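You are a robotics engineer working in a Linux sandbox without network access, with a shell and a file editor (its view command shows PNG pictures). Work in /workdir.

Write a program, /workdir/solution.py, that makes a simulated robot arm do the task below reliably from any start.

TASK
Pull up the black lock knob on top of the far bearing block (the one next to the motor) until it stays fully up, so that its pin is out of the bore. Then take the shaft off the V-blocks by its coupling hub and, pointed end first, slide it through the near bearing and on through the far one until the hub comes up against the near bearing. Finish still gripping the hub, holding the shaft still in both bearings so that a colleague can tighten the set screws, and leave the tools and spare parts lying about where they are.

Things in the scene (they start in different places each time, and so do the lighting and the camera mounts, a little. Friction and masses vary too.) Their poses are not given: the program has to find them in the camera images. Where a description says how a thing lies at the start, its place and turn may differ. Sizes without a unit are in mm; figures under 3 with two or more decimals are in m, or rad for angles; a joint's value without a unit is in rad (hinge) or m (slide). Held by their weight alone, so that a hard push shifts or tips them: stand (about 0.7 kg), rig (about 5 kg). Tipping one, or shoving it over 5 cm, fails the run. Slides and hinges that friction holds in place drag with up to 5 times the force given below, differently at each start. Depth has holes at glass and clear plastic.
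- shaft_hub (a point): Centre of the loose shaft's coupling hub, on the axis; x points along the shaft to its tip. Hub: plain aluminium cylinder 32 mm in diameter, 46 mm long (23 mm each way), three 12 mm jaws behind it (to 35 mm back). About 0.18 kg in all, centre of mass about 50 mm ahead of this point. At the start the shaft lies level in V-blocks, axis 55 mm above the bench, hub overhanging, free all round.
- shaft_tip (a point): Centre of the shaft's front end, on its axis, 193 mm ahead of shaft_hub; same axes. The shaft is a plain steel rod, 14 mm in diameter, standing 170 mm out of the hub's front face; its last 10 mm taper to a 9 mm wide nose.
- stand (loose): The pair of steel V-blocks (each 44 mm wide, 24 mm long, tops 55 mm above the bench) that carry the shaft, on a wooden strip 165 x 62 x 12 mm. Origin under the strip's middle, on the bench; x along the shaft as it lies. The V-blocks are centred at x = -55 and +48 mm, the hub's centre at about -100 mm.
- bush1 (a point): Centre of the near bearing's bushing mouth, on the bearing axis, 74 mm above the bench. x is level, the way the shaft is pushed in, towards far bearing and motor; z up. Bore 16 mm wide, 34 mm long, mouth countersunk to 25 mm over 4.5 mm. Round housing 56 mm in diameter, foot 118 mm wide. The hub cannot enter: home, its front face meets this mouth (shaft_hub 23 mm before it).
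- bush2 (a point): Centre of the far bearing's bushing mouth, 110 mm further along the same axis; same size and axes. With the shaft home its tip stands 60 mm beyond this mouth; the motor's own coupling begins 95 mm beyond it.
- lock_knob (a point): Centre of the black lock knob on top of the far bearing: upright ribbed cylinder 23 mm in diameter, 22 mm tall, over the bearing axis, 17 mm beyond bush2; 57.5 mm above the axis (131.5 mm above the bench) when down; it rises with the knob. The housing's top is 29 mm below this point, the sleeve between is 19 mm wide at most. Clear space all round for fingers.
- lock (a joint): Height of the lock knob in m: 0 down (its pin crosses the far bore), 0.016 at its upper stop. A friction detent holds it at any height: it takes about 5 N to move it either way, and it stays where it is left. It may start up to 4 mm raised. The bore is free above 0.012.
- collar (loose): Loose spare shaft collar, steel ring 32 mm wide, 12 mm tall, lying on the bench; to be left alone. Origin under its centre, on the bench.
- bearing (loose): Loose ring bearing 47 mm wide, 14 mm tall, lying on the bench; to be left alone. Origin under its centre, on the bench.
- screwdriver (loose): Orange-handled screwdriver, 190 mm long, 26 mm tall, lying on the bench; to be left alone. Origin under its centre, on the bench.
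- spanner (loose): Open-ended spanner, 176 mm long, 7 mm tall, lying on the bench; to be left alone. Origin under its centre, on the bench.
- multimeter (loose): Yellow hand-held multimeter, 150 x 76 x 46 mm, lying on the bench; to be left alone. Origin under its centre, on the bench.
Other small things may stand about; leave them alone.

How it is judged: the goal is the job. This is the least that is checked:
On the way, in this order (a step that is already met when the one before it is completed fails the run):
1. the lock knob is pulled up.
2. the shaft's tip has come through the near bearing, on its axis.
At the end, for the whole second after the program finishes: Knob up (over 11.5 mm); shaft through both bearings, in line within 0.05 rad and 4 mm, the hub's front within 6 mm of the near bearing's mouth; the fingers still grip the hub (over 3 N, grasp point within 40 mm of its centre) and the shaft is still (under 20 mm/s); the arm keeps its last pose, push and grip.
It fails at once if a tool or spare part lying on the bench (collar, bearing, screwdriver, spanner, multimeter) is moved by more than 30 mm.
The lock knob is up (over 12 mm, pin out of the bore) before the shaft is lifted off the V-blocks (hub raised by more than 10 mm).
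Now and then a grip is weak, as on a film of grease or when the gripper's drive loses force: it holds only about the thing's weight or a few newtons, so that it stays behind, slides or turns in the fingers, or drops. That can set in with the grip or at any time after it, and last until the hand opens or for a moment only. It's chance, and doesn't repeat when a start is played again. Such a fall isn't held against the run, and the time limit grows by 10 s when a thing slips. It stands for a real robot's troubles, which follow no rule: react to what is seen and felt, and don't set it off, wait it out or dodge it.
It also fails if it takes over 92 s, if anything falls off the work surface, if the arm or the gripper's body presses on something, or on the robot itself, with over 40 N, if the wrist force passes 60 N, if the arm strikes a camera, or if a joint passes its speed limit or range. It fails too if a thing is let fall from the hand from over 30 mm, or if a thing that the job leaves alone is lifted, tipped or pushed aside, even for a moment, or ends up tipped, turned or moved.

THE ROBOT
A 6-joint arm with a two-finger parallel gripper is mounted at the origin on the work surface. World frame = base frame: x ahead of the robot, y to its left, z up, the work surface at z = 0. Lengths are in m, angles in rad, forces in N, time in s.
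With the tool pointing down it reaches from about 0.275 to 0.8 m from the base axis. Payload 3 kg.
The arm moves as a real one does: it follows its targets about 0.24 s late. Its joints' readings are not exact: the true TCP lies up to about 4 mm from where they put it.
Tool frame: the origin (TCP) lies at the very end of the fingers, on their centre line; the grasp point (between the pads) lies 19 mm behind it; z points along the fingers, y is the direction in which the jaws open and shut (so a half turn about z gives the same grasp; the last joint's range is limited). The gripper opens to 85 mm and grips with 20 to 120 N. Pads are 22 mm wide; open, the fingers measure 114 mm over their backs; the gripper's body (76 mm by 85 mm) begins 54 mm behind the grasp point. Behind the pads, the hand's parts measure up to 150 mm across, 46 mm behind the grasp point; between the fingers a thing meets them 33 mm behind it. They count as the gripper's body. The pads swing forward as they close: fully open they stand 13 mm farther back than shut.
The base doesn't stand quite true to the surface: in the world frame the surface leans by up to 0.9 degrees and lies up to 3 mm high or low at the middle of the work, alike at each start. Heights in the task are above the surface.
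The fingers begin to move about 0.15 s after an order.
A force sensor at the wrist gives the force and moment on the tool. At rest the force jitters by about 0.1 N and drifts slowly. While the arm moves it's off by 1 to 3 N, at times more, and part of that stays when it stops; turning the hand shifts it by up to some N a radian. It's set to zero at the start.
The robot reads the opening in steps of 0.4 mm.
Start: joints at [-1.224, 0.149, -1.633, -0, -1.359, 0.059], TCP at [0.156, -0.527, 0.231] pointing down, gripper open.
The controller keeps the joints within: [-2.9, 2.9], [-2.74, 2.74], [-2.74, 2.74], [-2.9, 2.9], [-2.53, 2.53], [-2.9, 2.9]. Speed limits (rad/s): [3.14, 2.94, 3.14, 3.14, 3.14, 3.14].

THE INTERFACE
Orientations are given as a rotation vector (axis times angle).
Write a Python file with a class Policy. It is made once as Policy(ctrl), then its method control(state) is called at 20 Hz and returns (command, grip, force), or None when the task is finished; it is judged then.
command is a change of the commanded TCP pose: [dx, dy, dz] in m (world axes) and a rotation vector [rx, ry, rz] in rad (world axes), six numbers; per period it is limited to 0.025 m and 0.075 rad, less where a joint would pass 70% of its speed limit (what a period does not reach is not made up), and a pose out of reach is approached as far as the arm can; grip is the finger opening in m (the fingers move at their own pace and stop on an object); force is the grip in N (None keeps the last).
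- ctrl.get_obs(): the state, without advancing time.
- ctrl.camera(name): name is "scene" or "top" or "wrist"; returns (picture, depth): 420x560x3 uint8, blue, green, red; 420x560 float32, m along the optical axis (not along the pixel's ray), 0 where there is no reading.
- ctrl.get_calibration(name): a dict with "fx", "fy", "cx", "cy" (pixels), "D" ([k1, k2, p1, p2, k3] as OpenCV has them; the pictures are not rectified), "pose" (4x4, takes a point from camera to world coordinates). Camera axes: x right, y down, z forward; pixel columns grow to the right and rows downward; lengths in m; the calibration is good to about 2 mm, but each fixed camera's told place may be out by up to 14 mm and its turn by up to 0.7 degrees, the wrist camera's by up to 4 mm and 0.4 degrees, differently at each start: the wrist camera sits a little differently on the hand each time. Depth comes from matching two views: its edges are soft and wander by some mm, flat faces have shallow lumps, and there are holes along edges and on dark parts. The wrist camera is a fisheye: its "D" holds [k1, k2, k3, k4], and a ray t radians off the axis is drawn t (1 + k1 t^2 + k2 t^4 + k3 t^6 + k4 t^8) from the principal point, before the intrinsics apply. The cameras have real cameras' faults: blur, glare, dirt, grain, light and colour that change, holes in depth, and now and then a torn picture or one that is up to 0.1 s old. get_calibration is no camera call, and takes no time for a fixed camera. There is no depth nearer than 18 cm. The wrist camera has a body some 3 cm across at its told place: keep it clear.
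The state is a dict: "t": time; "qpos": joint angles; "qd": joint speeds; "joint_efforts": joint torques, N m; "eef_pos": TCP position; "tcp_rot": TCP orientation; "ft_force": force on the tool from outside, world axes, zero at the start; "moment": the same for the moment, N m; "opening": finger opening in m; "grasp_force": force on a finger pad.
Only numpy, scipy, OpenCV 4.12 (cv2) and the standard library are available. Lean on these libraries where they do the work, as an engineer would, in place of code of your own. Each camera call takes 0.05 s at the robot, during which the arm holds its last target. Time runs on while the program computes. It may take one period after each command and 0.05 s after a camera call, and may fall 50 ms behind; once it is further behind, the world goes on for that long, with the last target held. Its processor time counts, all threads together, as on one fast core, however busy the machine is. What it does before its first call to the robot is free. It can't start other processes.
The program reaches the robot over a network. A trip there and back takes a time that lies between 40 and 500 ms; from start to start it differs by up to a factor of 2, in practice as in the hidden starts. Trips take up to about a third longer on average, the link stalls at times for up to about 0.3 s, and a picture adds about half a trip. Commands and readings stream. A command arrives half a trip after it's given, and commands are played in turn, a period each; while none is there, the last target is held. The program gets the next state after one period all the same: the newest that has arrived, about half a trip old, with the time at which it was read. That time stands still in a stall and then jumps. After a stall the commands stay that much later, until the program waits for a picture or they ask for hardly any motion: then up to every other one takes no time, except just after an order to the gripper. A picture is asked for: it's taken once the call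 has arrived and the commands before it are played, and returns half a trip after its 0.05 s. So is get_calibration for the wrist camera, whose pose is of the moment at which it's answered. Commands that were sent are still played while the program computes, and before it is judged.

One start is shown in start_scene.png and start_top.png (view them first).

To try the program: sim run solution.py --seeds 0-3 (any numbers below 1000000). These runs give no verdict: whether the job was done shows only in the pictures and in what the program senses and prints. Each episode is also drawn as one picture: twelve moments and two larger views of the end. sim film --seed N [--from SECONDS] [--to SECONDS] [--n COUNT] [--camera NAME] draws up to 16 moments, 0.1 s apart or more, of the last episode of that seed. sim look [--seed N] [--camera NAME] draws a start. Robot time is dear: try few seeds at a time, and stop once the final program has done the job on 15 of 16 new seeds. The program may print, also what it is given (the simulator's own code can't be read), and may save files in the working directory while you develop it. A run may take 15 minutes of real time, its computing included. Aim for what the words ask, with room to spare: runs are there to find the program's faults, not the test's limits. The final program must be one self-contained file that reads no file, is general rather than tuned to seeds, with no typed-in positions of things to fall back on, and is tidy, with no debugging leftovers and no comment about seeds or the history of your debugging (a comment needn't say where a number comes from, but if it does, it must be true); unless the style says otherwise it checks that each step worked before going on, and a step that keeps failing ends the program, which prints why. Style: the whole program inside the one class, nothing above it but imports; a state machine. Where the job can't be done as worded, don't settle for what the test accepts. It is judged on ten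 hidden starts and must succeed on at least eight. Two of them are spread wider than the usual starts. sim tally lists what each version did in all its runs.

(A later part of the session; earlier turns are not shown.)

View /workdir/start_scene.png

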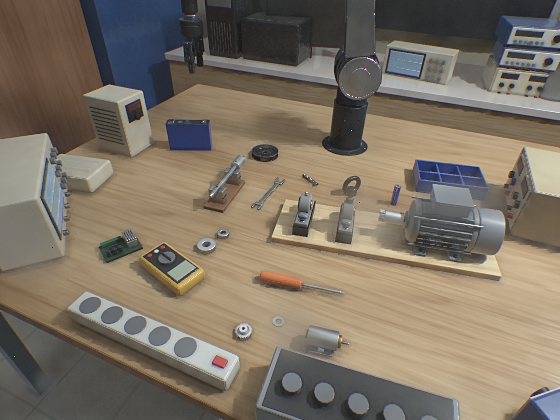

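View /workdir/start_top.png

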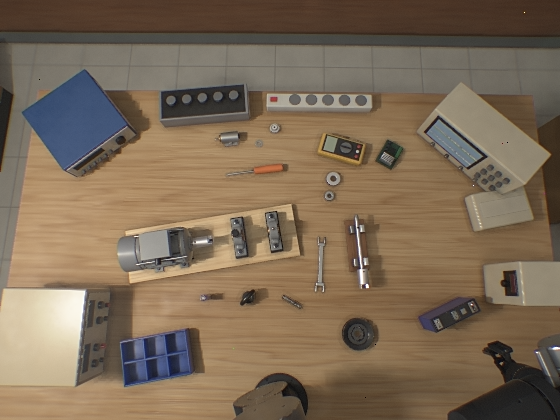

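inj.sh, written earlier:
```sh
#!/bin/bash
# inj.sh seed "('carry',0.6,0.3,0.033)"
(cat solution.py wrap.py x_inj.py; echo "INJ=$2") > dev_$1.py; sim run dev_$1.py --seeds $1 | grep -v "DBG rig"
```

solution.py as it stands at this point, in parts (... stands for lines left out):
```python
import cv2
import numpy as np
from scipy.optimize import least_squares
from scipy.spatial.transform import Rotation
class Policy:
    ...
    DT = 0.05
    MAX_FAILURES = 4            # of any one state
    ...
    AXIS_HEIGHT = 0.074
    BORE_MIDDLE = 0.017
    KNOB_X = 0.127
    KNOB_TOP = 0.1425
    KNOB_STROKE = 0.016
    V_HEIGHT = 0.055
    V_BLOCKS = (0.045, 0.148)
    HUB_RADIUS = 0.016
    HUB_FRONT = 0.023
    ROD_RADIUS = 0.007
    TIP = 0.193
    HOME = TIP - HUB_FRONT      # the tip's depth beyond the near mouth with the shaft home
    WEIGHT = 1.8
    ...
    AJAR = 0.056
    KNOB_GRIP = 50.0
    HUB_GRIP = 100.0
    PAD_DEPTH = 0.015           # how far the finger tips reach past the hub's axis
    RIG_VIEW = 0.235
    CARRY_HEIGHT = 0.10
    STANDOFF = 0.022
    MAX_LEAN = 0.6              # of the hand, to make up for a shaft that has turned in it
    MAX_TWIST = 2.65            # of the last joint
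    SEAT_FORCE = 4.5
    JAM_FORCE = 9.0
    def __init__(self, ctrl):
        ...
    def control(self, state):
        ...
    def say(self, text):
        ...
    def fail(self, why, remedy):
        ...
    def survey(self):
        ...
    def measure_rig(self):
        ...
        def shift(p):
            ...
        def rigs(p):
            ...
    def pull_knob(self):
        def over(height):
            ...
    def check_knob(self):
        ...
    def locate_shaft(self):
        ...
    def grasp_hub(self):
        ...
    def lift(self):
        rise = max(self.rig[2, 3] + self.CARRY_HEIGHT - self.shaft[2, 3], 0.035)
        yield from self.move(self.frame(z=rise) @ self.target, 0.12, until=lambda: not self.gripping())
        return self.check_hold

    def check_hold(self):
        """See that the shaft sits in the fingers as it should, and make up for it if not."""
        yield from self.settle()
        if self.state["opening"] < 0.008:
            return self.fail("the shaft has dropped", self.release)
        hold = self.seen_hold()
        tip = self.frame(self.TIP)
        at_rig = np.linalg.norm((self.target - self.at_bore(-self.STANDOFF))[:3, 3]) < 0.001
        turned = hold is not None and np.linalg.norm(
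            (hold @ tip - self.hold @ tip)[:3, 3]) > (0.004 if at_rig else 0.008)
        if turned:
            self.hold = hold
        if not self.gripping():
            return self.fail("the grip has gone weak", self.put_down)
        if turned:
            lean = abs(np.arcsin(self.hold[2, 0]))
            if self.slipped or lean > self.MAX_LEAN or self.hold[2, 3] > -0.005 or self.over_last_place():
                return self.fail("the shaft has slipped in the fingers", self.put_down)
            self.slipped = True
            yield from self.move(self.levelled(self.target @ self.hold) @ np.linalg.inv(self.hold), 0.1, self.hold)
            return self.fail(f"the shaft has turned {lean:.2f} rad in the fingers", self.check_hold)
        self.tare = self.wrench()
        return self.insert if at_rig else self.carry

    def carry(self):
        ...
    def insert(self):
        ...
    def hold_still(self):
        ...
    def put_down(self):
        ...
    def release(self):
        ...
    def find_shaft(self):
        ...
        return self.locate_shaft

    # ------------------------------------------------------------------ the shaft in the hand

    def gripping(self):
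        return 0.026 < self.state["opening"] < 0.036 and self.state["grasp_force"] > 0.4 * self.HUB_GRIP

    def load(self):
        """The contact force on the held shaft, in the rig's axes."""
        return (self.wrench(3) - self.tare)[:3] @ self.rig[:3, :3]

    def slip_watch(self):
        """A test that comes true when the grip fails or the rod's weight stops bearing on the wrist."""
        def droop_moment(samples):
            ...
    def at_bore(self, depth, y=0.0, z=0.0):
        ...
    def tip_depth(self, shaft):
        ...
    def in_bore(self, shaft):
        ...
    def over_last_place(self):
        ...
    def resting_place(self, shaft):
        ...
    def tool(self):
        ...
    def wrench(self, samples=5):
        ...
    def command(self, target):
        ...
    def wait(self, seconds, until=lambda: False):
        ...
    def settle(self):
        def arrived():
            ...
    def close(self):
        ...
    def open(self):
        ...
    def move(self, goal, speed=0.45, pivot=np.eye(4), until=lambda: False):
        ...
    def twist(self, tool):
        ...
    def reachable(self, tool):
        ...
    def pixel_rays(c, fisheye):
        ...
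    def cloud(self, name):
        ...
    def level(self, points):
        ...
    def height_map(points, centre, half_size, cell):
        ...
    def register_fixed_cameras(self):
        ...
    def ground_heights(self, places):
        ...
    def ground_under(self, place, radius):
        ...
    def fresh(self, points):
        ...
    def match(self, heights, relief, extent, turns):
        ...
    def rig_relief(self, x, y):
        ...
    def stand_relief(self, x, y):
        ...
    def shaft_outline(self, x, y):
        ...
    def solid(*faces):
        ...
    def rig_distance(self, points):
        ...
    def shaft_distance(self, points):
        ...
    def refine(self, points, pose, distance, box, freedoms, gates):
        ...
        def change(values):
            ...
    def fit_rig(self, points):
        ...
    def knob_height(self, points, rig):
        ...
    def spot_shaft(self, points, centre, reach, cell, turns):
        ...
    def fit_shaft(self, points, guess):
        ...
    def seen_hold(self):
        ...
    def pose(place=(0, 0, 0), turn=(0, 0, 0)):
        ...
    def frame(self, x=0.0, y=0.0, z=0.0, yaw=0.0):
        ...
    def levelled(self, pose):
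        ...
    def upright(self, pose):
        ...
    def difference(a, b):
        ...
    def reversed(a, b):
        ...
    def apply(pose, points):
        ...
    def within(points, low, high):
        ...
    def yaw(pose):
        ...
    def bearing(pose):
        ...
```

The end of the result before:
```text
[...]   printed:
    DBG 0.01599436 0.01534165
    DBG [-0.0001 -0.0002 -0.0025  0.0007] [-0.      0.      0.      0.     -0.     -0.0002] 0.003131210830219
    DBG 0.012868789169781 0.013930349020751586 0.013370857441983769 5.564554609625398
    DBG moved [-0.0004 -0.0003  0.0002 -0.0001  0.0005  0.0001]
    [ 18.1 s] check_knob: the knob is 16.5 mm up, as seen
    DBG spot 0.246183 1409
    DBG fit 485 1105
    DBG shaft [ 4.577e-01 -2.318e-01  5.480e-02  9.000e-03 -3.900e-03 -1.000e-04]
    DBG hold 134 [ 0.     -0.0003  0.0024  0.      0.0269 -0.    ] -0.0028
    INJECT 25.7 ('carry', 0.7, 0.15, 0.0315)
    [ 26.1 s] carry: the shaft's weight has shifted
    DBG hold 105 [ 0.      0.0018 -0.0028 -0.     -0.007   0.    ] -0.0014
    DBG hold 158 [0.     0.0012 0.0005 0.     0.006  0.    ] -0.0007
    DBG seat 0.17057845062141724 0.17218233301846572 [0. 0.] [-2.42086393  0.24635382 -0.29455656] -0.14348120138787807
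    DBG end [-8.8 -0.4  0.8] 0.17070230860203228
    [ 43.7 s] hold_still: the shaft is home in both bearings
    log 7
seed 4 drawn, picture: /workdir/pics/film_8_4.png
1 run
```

```bash
cd /workdir; sim film --seed 3 --from 24.5 --to 38 --n 16 --camera scene; python3 plot.py 6 31 57 m.png
```

View /workdir/m.png

```text
picture: /workdir/pics/part_0_3.png
```

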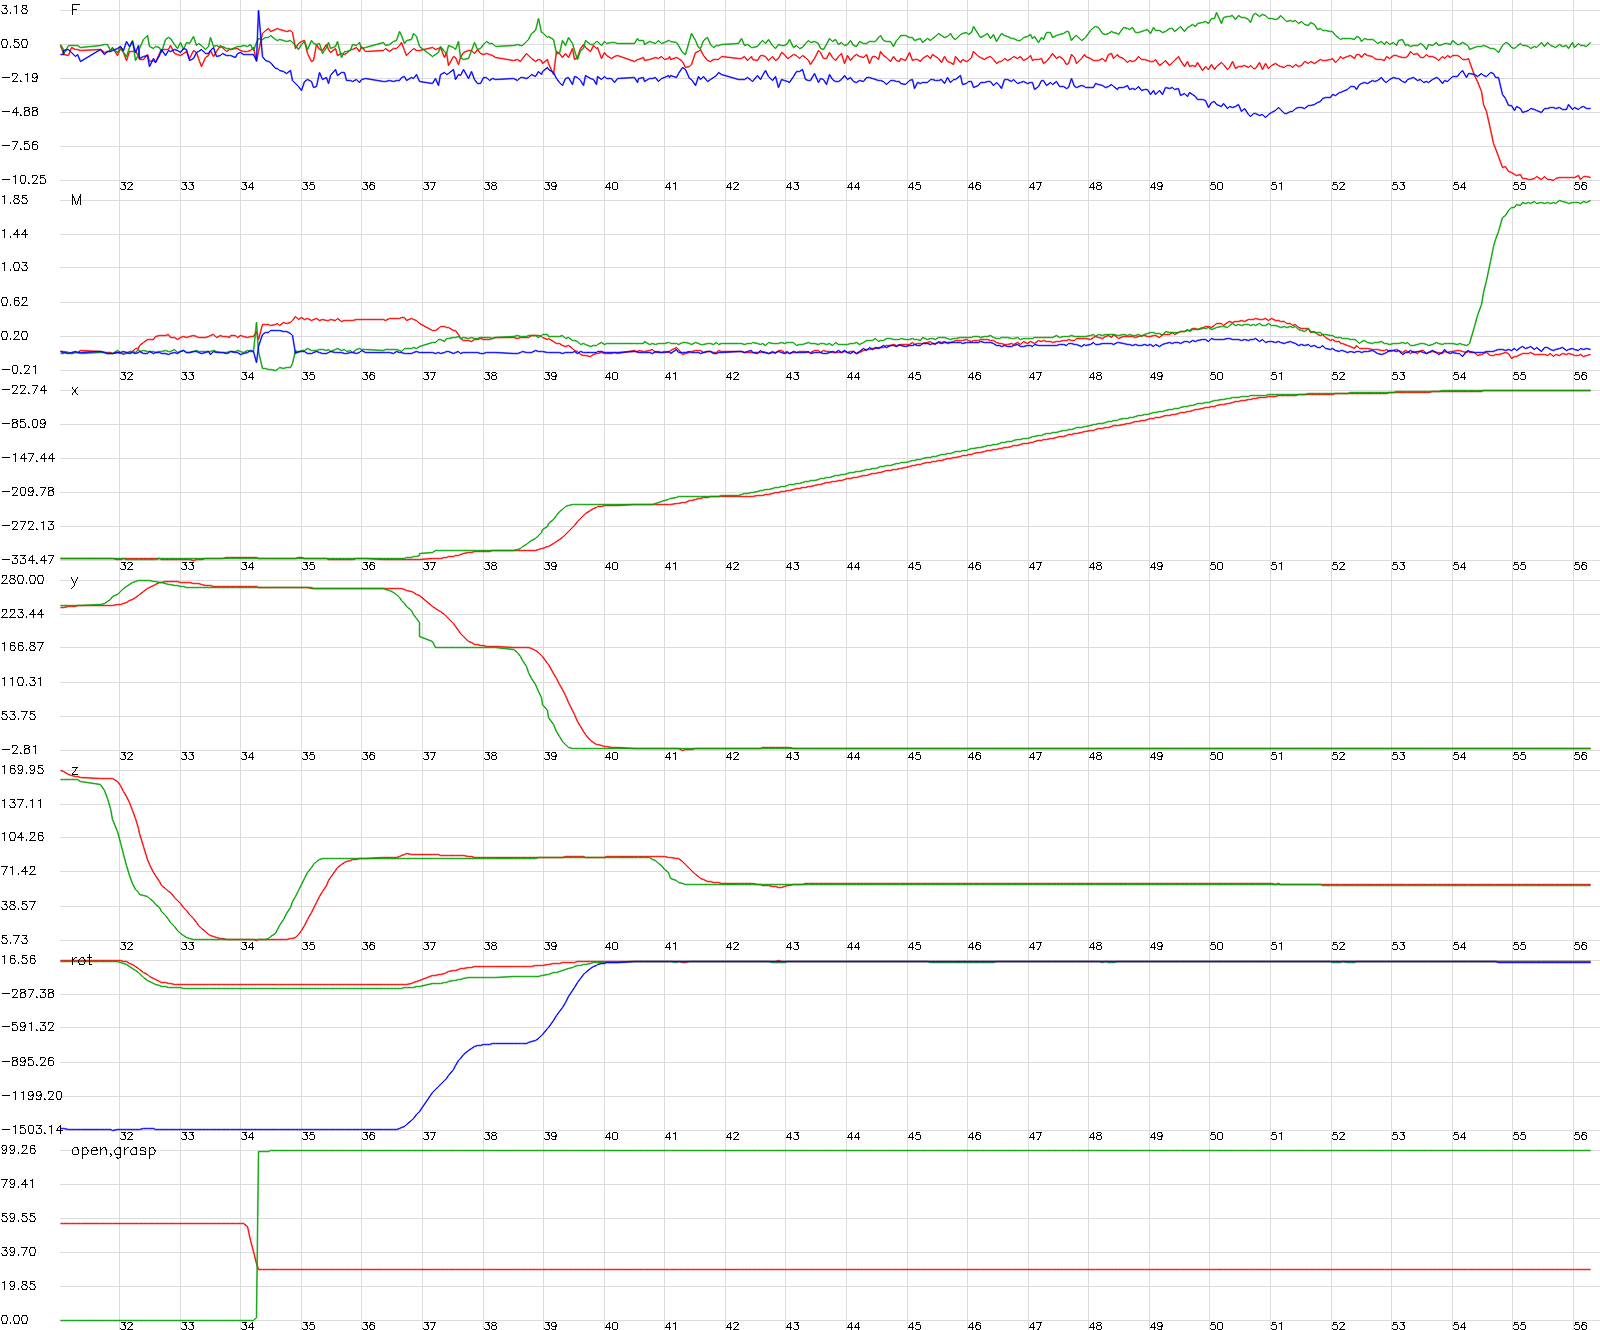

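View /workdir/pics/part_0_3.png

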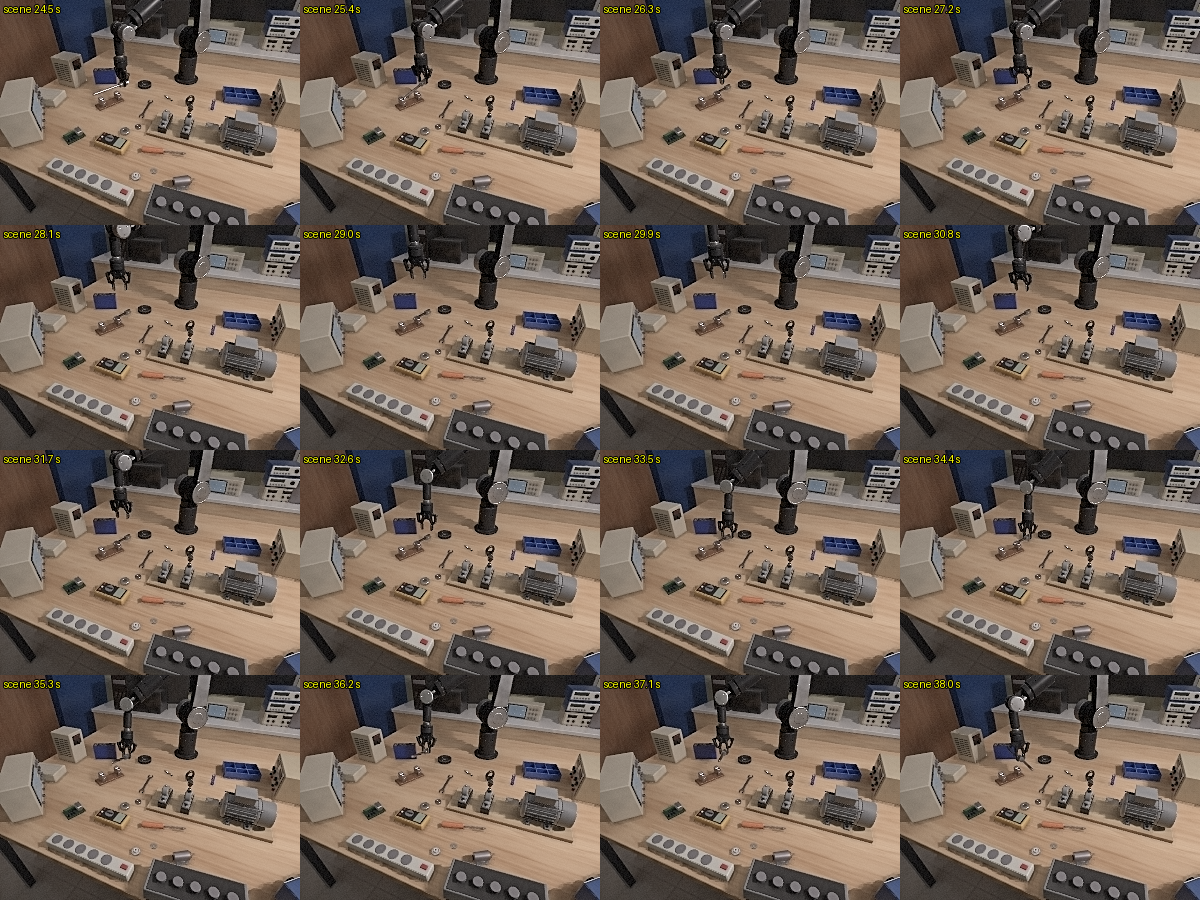

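```bash
cd /workdir; python3 - <<'E'
s=open('solution.py').read()
def rep(a,b):
    global s
    assert s.count(a)==1,a; s=s.replace(a,b)
rep('''        yield from self.move(self.frame(z=rise) @ self.target, 0.12, until=lambda: not self.gripping())
''','''        yield from self.move(self.frame(z=rise) @ self.target, 0.12, until=lambda: not self.gripping())
        if self.gripping() and abs(self.shaft[2, 0]) > 0.03:
            yield from self.level_shaft()
''')
rep('''            yield from self.move(self.levelled(self.target @ self.hold) @ np.linalg.inv(self.hold), 0.1, self.hold)
''','''            yield from self.level_shaft()
''')
rep('''    def load(self):''','''    def level_shaft(self):
        yield from self.move(self.levelled(self.target @ self.hold) @ np.linalg.inv(self.hold), 0.1, self.hold)

    def load(self):''')
open('solution.py','w').write(s)
E
cat > x_inj.py <<'E'
class Policy(Logged):
    def control(s,st):
        step,delay,dur,gap=INJ
        if hasattr(s,'t0') and s.t0<=st['t']<s.t0+dur+0.8 and not hasattr(s,'over') and 0.02<st['opening']<0.036:
            s.gf=getattr(s,'gf',[])+[round(st['grasp_force'],1)]
            st=dict(st,grasp_force=99.)
        r=Logged.control(s,st)
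        if r is None: print(s.gf[:40]); return r
        if s.step.__name__==step and not hasattr(s,'t0'): s.t0=st['t']+delay
        if hasattr(s,'t0') and s.t0<=st['t']<s.t0+dur and not hasattr(s,'over'):
            if not hasattr(s,'said'): s.said=1; print('INJECT',st['t'],INJ)
            if r[1]>0.04: s.over=1
            else: return r[0],gap,20.
        return r
E
./inj.sh 5 "('carry',1.1,0.5,0.0316)" > a.txt;  ./inj.sh 6 "('insert',4.0,99,0.0316)" > b.txt; cat a.txt b.txt
```

```text
seed 5: ran (56.83 s, 1.55 s of it while the program computed)
  peaks (forces smoothed over 0.04 s; joint_speed as a share of its limit): {'wrist_N': 22.99, 'joint_speed': 0.63}
  printed:
    DBG 0.017423503 0.015252073
    DBG [-0.0021 -0.001  -0.0002 -0.0013] [-0.      0.     -0.     -0.      0.     -0.0001] 0.001781380690367762
    DBG 0.014218619309632238 0.01545616102368063 0.014998249232060668 12.760191140701654
    DBG moved [-0.0001 -0.0005  0.0002  0.0001 -0.0002  0.0022]
    [ 18.0 s] check_knob: the knob is 16.0 mm up, as seen
    DBG spot 0.24900046 1435
    DBG fit 546 1116
    DBG shaft [ 3.794e-01 -2.158e-01  5.470e-02  1.170e-02 -2.100e-03 -1.000e-04]
    DBG hold 115 [ 0.      0.0027  0.0035 -0.      0.0488  0.    ] -0.0059
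    INJECT 25.4917 ('carry', 1.1, 0.5, 0.0316)
    [ 26.8 s] carry: the shaft's weight has shifted
    DBG hold 160 [-0.0015  0.0036 -0.0033 -0.      0.4186 -0.    ] -0.0818
    [ 29.5 s] check_hold: the shaft has turned 0.42 rad in the fingers
    DBG hold 163 [-0.0004  0.0031 -0.0014  0.      0.2552  0.    ] -0.0501
    [ 30.7 s] check_hold: the shaft has slipped in the fingers
    DBG spot 0.40579 45
    DBG fit 29 54
    DBG spot 0.54387534 0
    [ 40.0 s] locate_shaft: the shaft is not where it was expected
    DBG spot 0.37503573 57
    DBG fit 14 114
    DBG spot 0.54331553 0
    [ 44.8 s] locate_shaft: the shaft is not where it was expected
    DBG spot 0.38851434 74
    DBG fit 7 14
    DBG spot 0.54275507 0
    [ 49.9 s] locate_shaft: the shaft is not where it was expected
    DBG spot 0.4141577 42
    DBG fit 10 14
    DBG spot 0.54387534 0
    [ 55.3 s] locate_shaft: giving up after 4 failures, the last: the shaft is not where it was expected
    log 8
    [98.8, 98.8, 98.8, 98.8, 98.8, 98.8, 25.2, 9.1, 8.9, 8.9, 8.9, 9.1, 9.2, 9.4, 9.5, 9.5, 72.1, 98.8, 98.8, 98.8, 98.8, 98.8, 98.8, 98.8, 98.8, 98.7]
seed 5 drawn, picture: /workdir/pics/film_9_5.png
1 run
seed 6: ran (43.21 s, 1.21 s of it while the program computed)
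  peaks (forces smoothed over 0.04 s; joint_speed as a share of its limit): {'wrist_N': 17.65, 'joint_speed': 0.45}
  printed:
    DBG 0.01556285 0.014022767
    DBG [ 0.0006 -0.0015 -0.0033  0.0011] [ 0.    -0.    -0.    -0.    -0.    -0.001] 0.0013522959284951452
    DBG 0.014647704071504855 0.01583615906858629 0.015265102769447092 12.920248505830594
    DBG moved [ 0.0001 -0.0003  0.0001 -0.0001 -0.0003  0.0006]
    [ 17.9 s] check_knob: the knob is 16.3 mm up, as seen
    DBG spot 0.23722786 1359
    DBG fit 532 1088
    DBG shaft [ 4.178e-01 -1.999e-01  5.470e-02  6.500e-03 -4.500e-03 -1.000e-04]
    DBG hold 139 [-0.      0.0009 -0.004   0.     -0.0233 -0.    ] 0.0005
    DBG hold 138 [-0.      0.0013 -0.0001  0.     -0.007   0.    ] 0.0012
    INJECT 31.7417 ('insert', 4.0, 99, 0.0316)
    DBG seat 0.17080836437151808 0.17230733301846568 [ 0.0001625 -0.0001087] [-3.39409993  1.03894973 -0.25757969] 0.9990717646393802
    DBG end [-10.1   1.6   0.9] 0.17103767533740213
    [ 41.8 s] hold_still: the shaft is home in both bearings
    log 9
    [98.8, 98.8, 98.8, 98.8, 98.8, 98.8, 98.8, 73.8, 9.6, 8.5, 8.3, 8.3, 8.3, 8.3, 8.3, 8.3, 8.3, 8.3, 8.3, 8.3, 8.3, 8.3, 8.3, 8.3, 8.3, 8.3, 8.3, 8.3, 8.3, 8.3, 8.3, 8.3, 8.3, 8.3, 8.3, 8.3, 8.3, 8.3, 8.3, 8.3]
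seed 6 drawn, picture: /workdir/pics/film_10_6.png
1 run
```

```bash
cd /workdir; sim film --seed 5 --from 25 --to 40 --n 16 --camera scene; python3 plot.py 8 24 36 m.png; python3 -c "
import pickle,cv2,numpy as np
D=pickle.load(open('data/r8.pkl','rb'))
print([(i,x['n'],x['step'],round(x['o']['t'],1)) for i,x in enumerate(D['pics'])])
P=D['pics'];cv2.imwrite('m2.png',np.vstack([np.hstack([P[i]['im'] for i in r]) for r in ((7,8,9),(10,11,12))]))"
```

View /workdir/m.png

View /workdir/m2.png

```text
picture: /workdir/pics/part_1_5.png
[(0, 'top', 'survey', 0.5), (1, 'scene', 'survey', 0.7), (2, 'wrist', 'measure_rig', 4.5), (3, 'wrist', 'measure_rig', 8.1), (4, 'wrist', 'check_knob', 18.0), (5, 'wrist', 'locate_shaft', 20.4), (6, 'scene', 'check_hold', 24.6), (7, 'scene', 'check_hold', 28.5), (8, 'scene', 'check_hold', 30.7), (9, 'top', 'find_shaft', 37.0), (10, 'scene', 'find_shaft', 37.2), (11, 'wrist', 'find_shaft', 37.6), (12, 'wrist', 'locate_shaft', 40.0), (13, 'top', 'find_shaft', 41.6), (14, 'scene', 'find_shaft', 41.8), (15, 'wrist', 'find_shaft', 42.0), (16, 'wrist', 'locate_shaft', 44.8), (17, 'top', 'find_shaft', 47.1), (18, 'scene', 'find_shaft', 47.3), (19, 'wrist', 'find_shaft', 47.5), (20, 'wrist', 'locate_shaft', 49.9), (21, 'top', 'find_shaft', 52.2), (22, 'scene', 'find_shaft', 52.4), (23, 'wrist', 'find_shaft', 52.6), (24, 'wrist', 'locate_shaft', 55.3)]
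```

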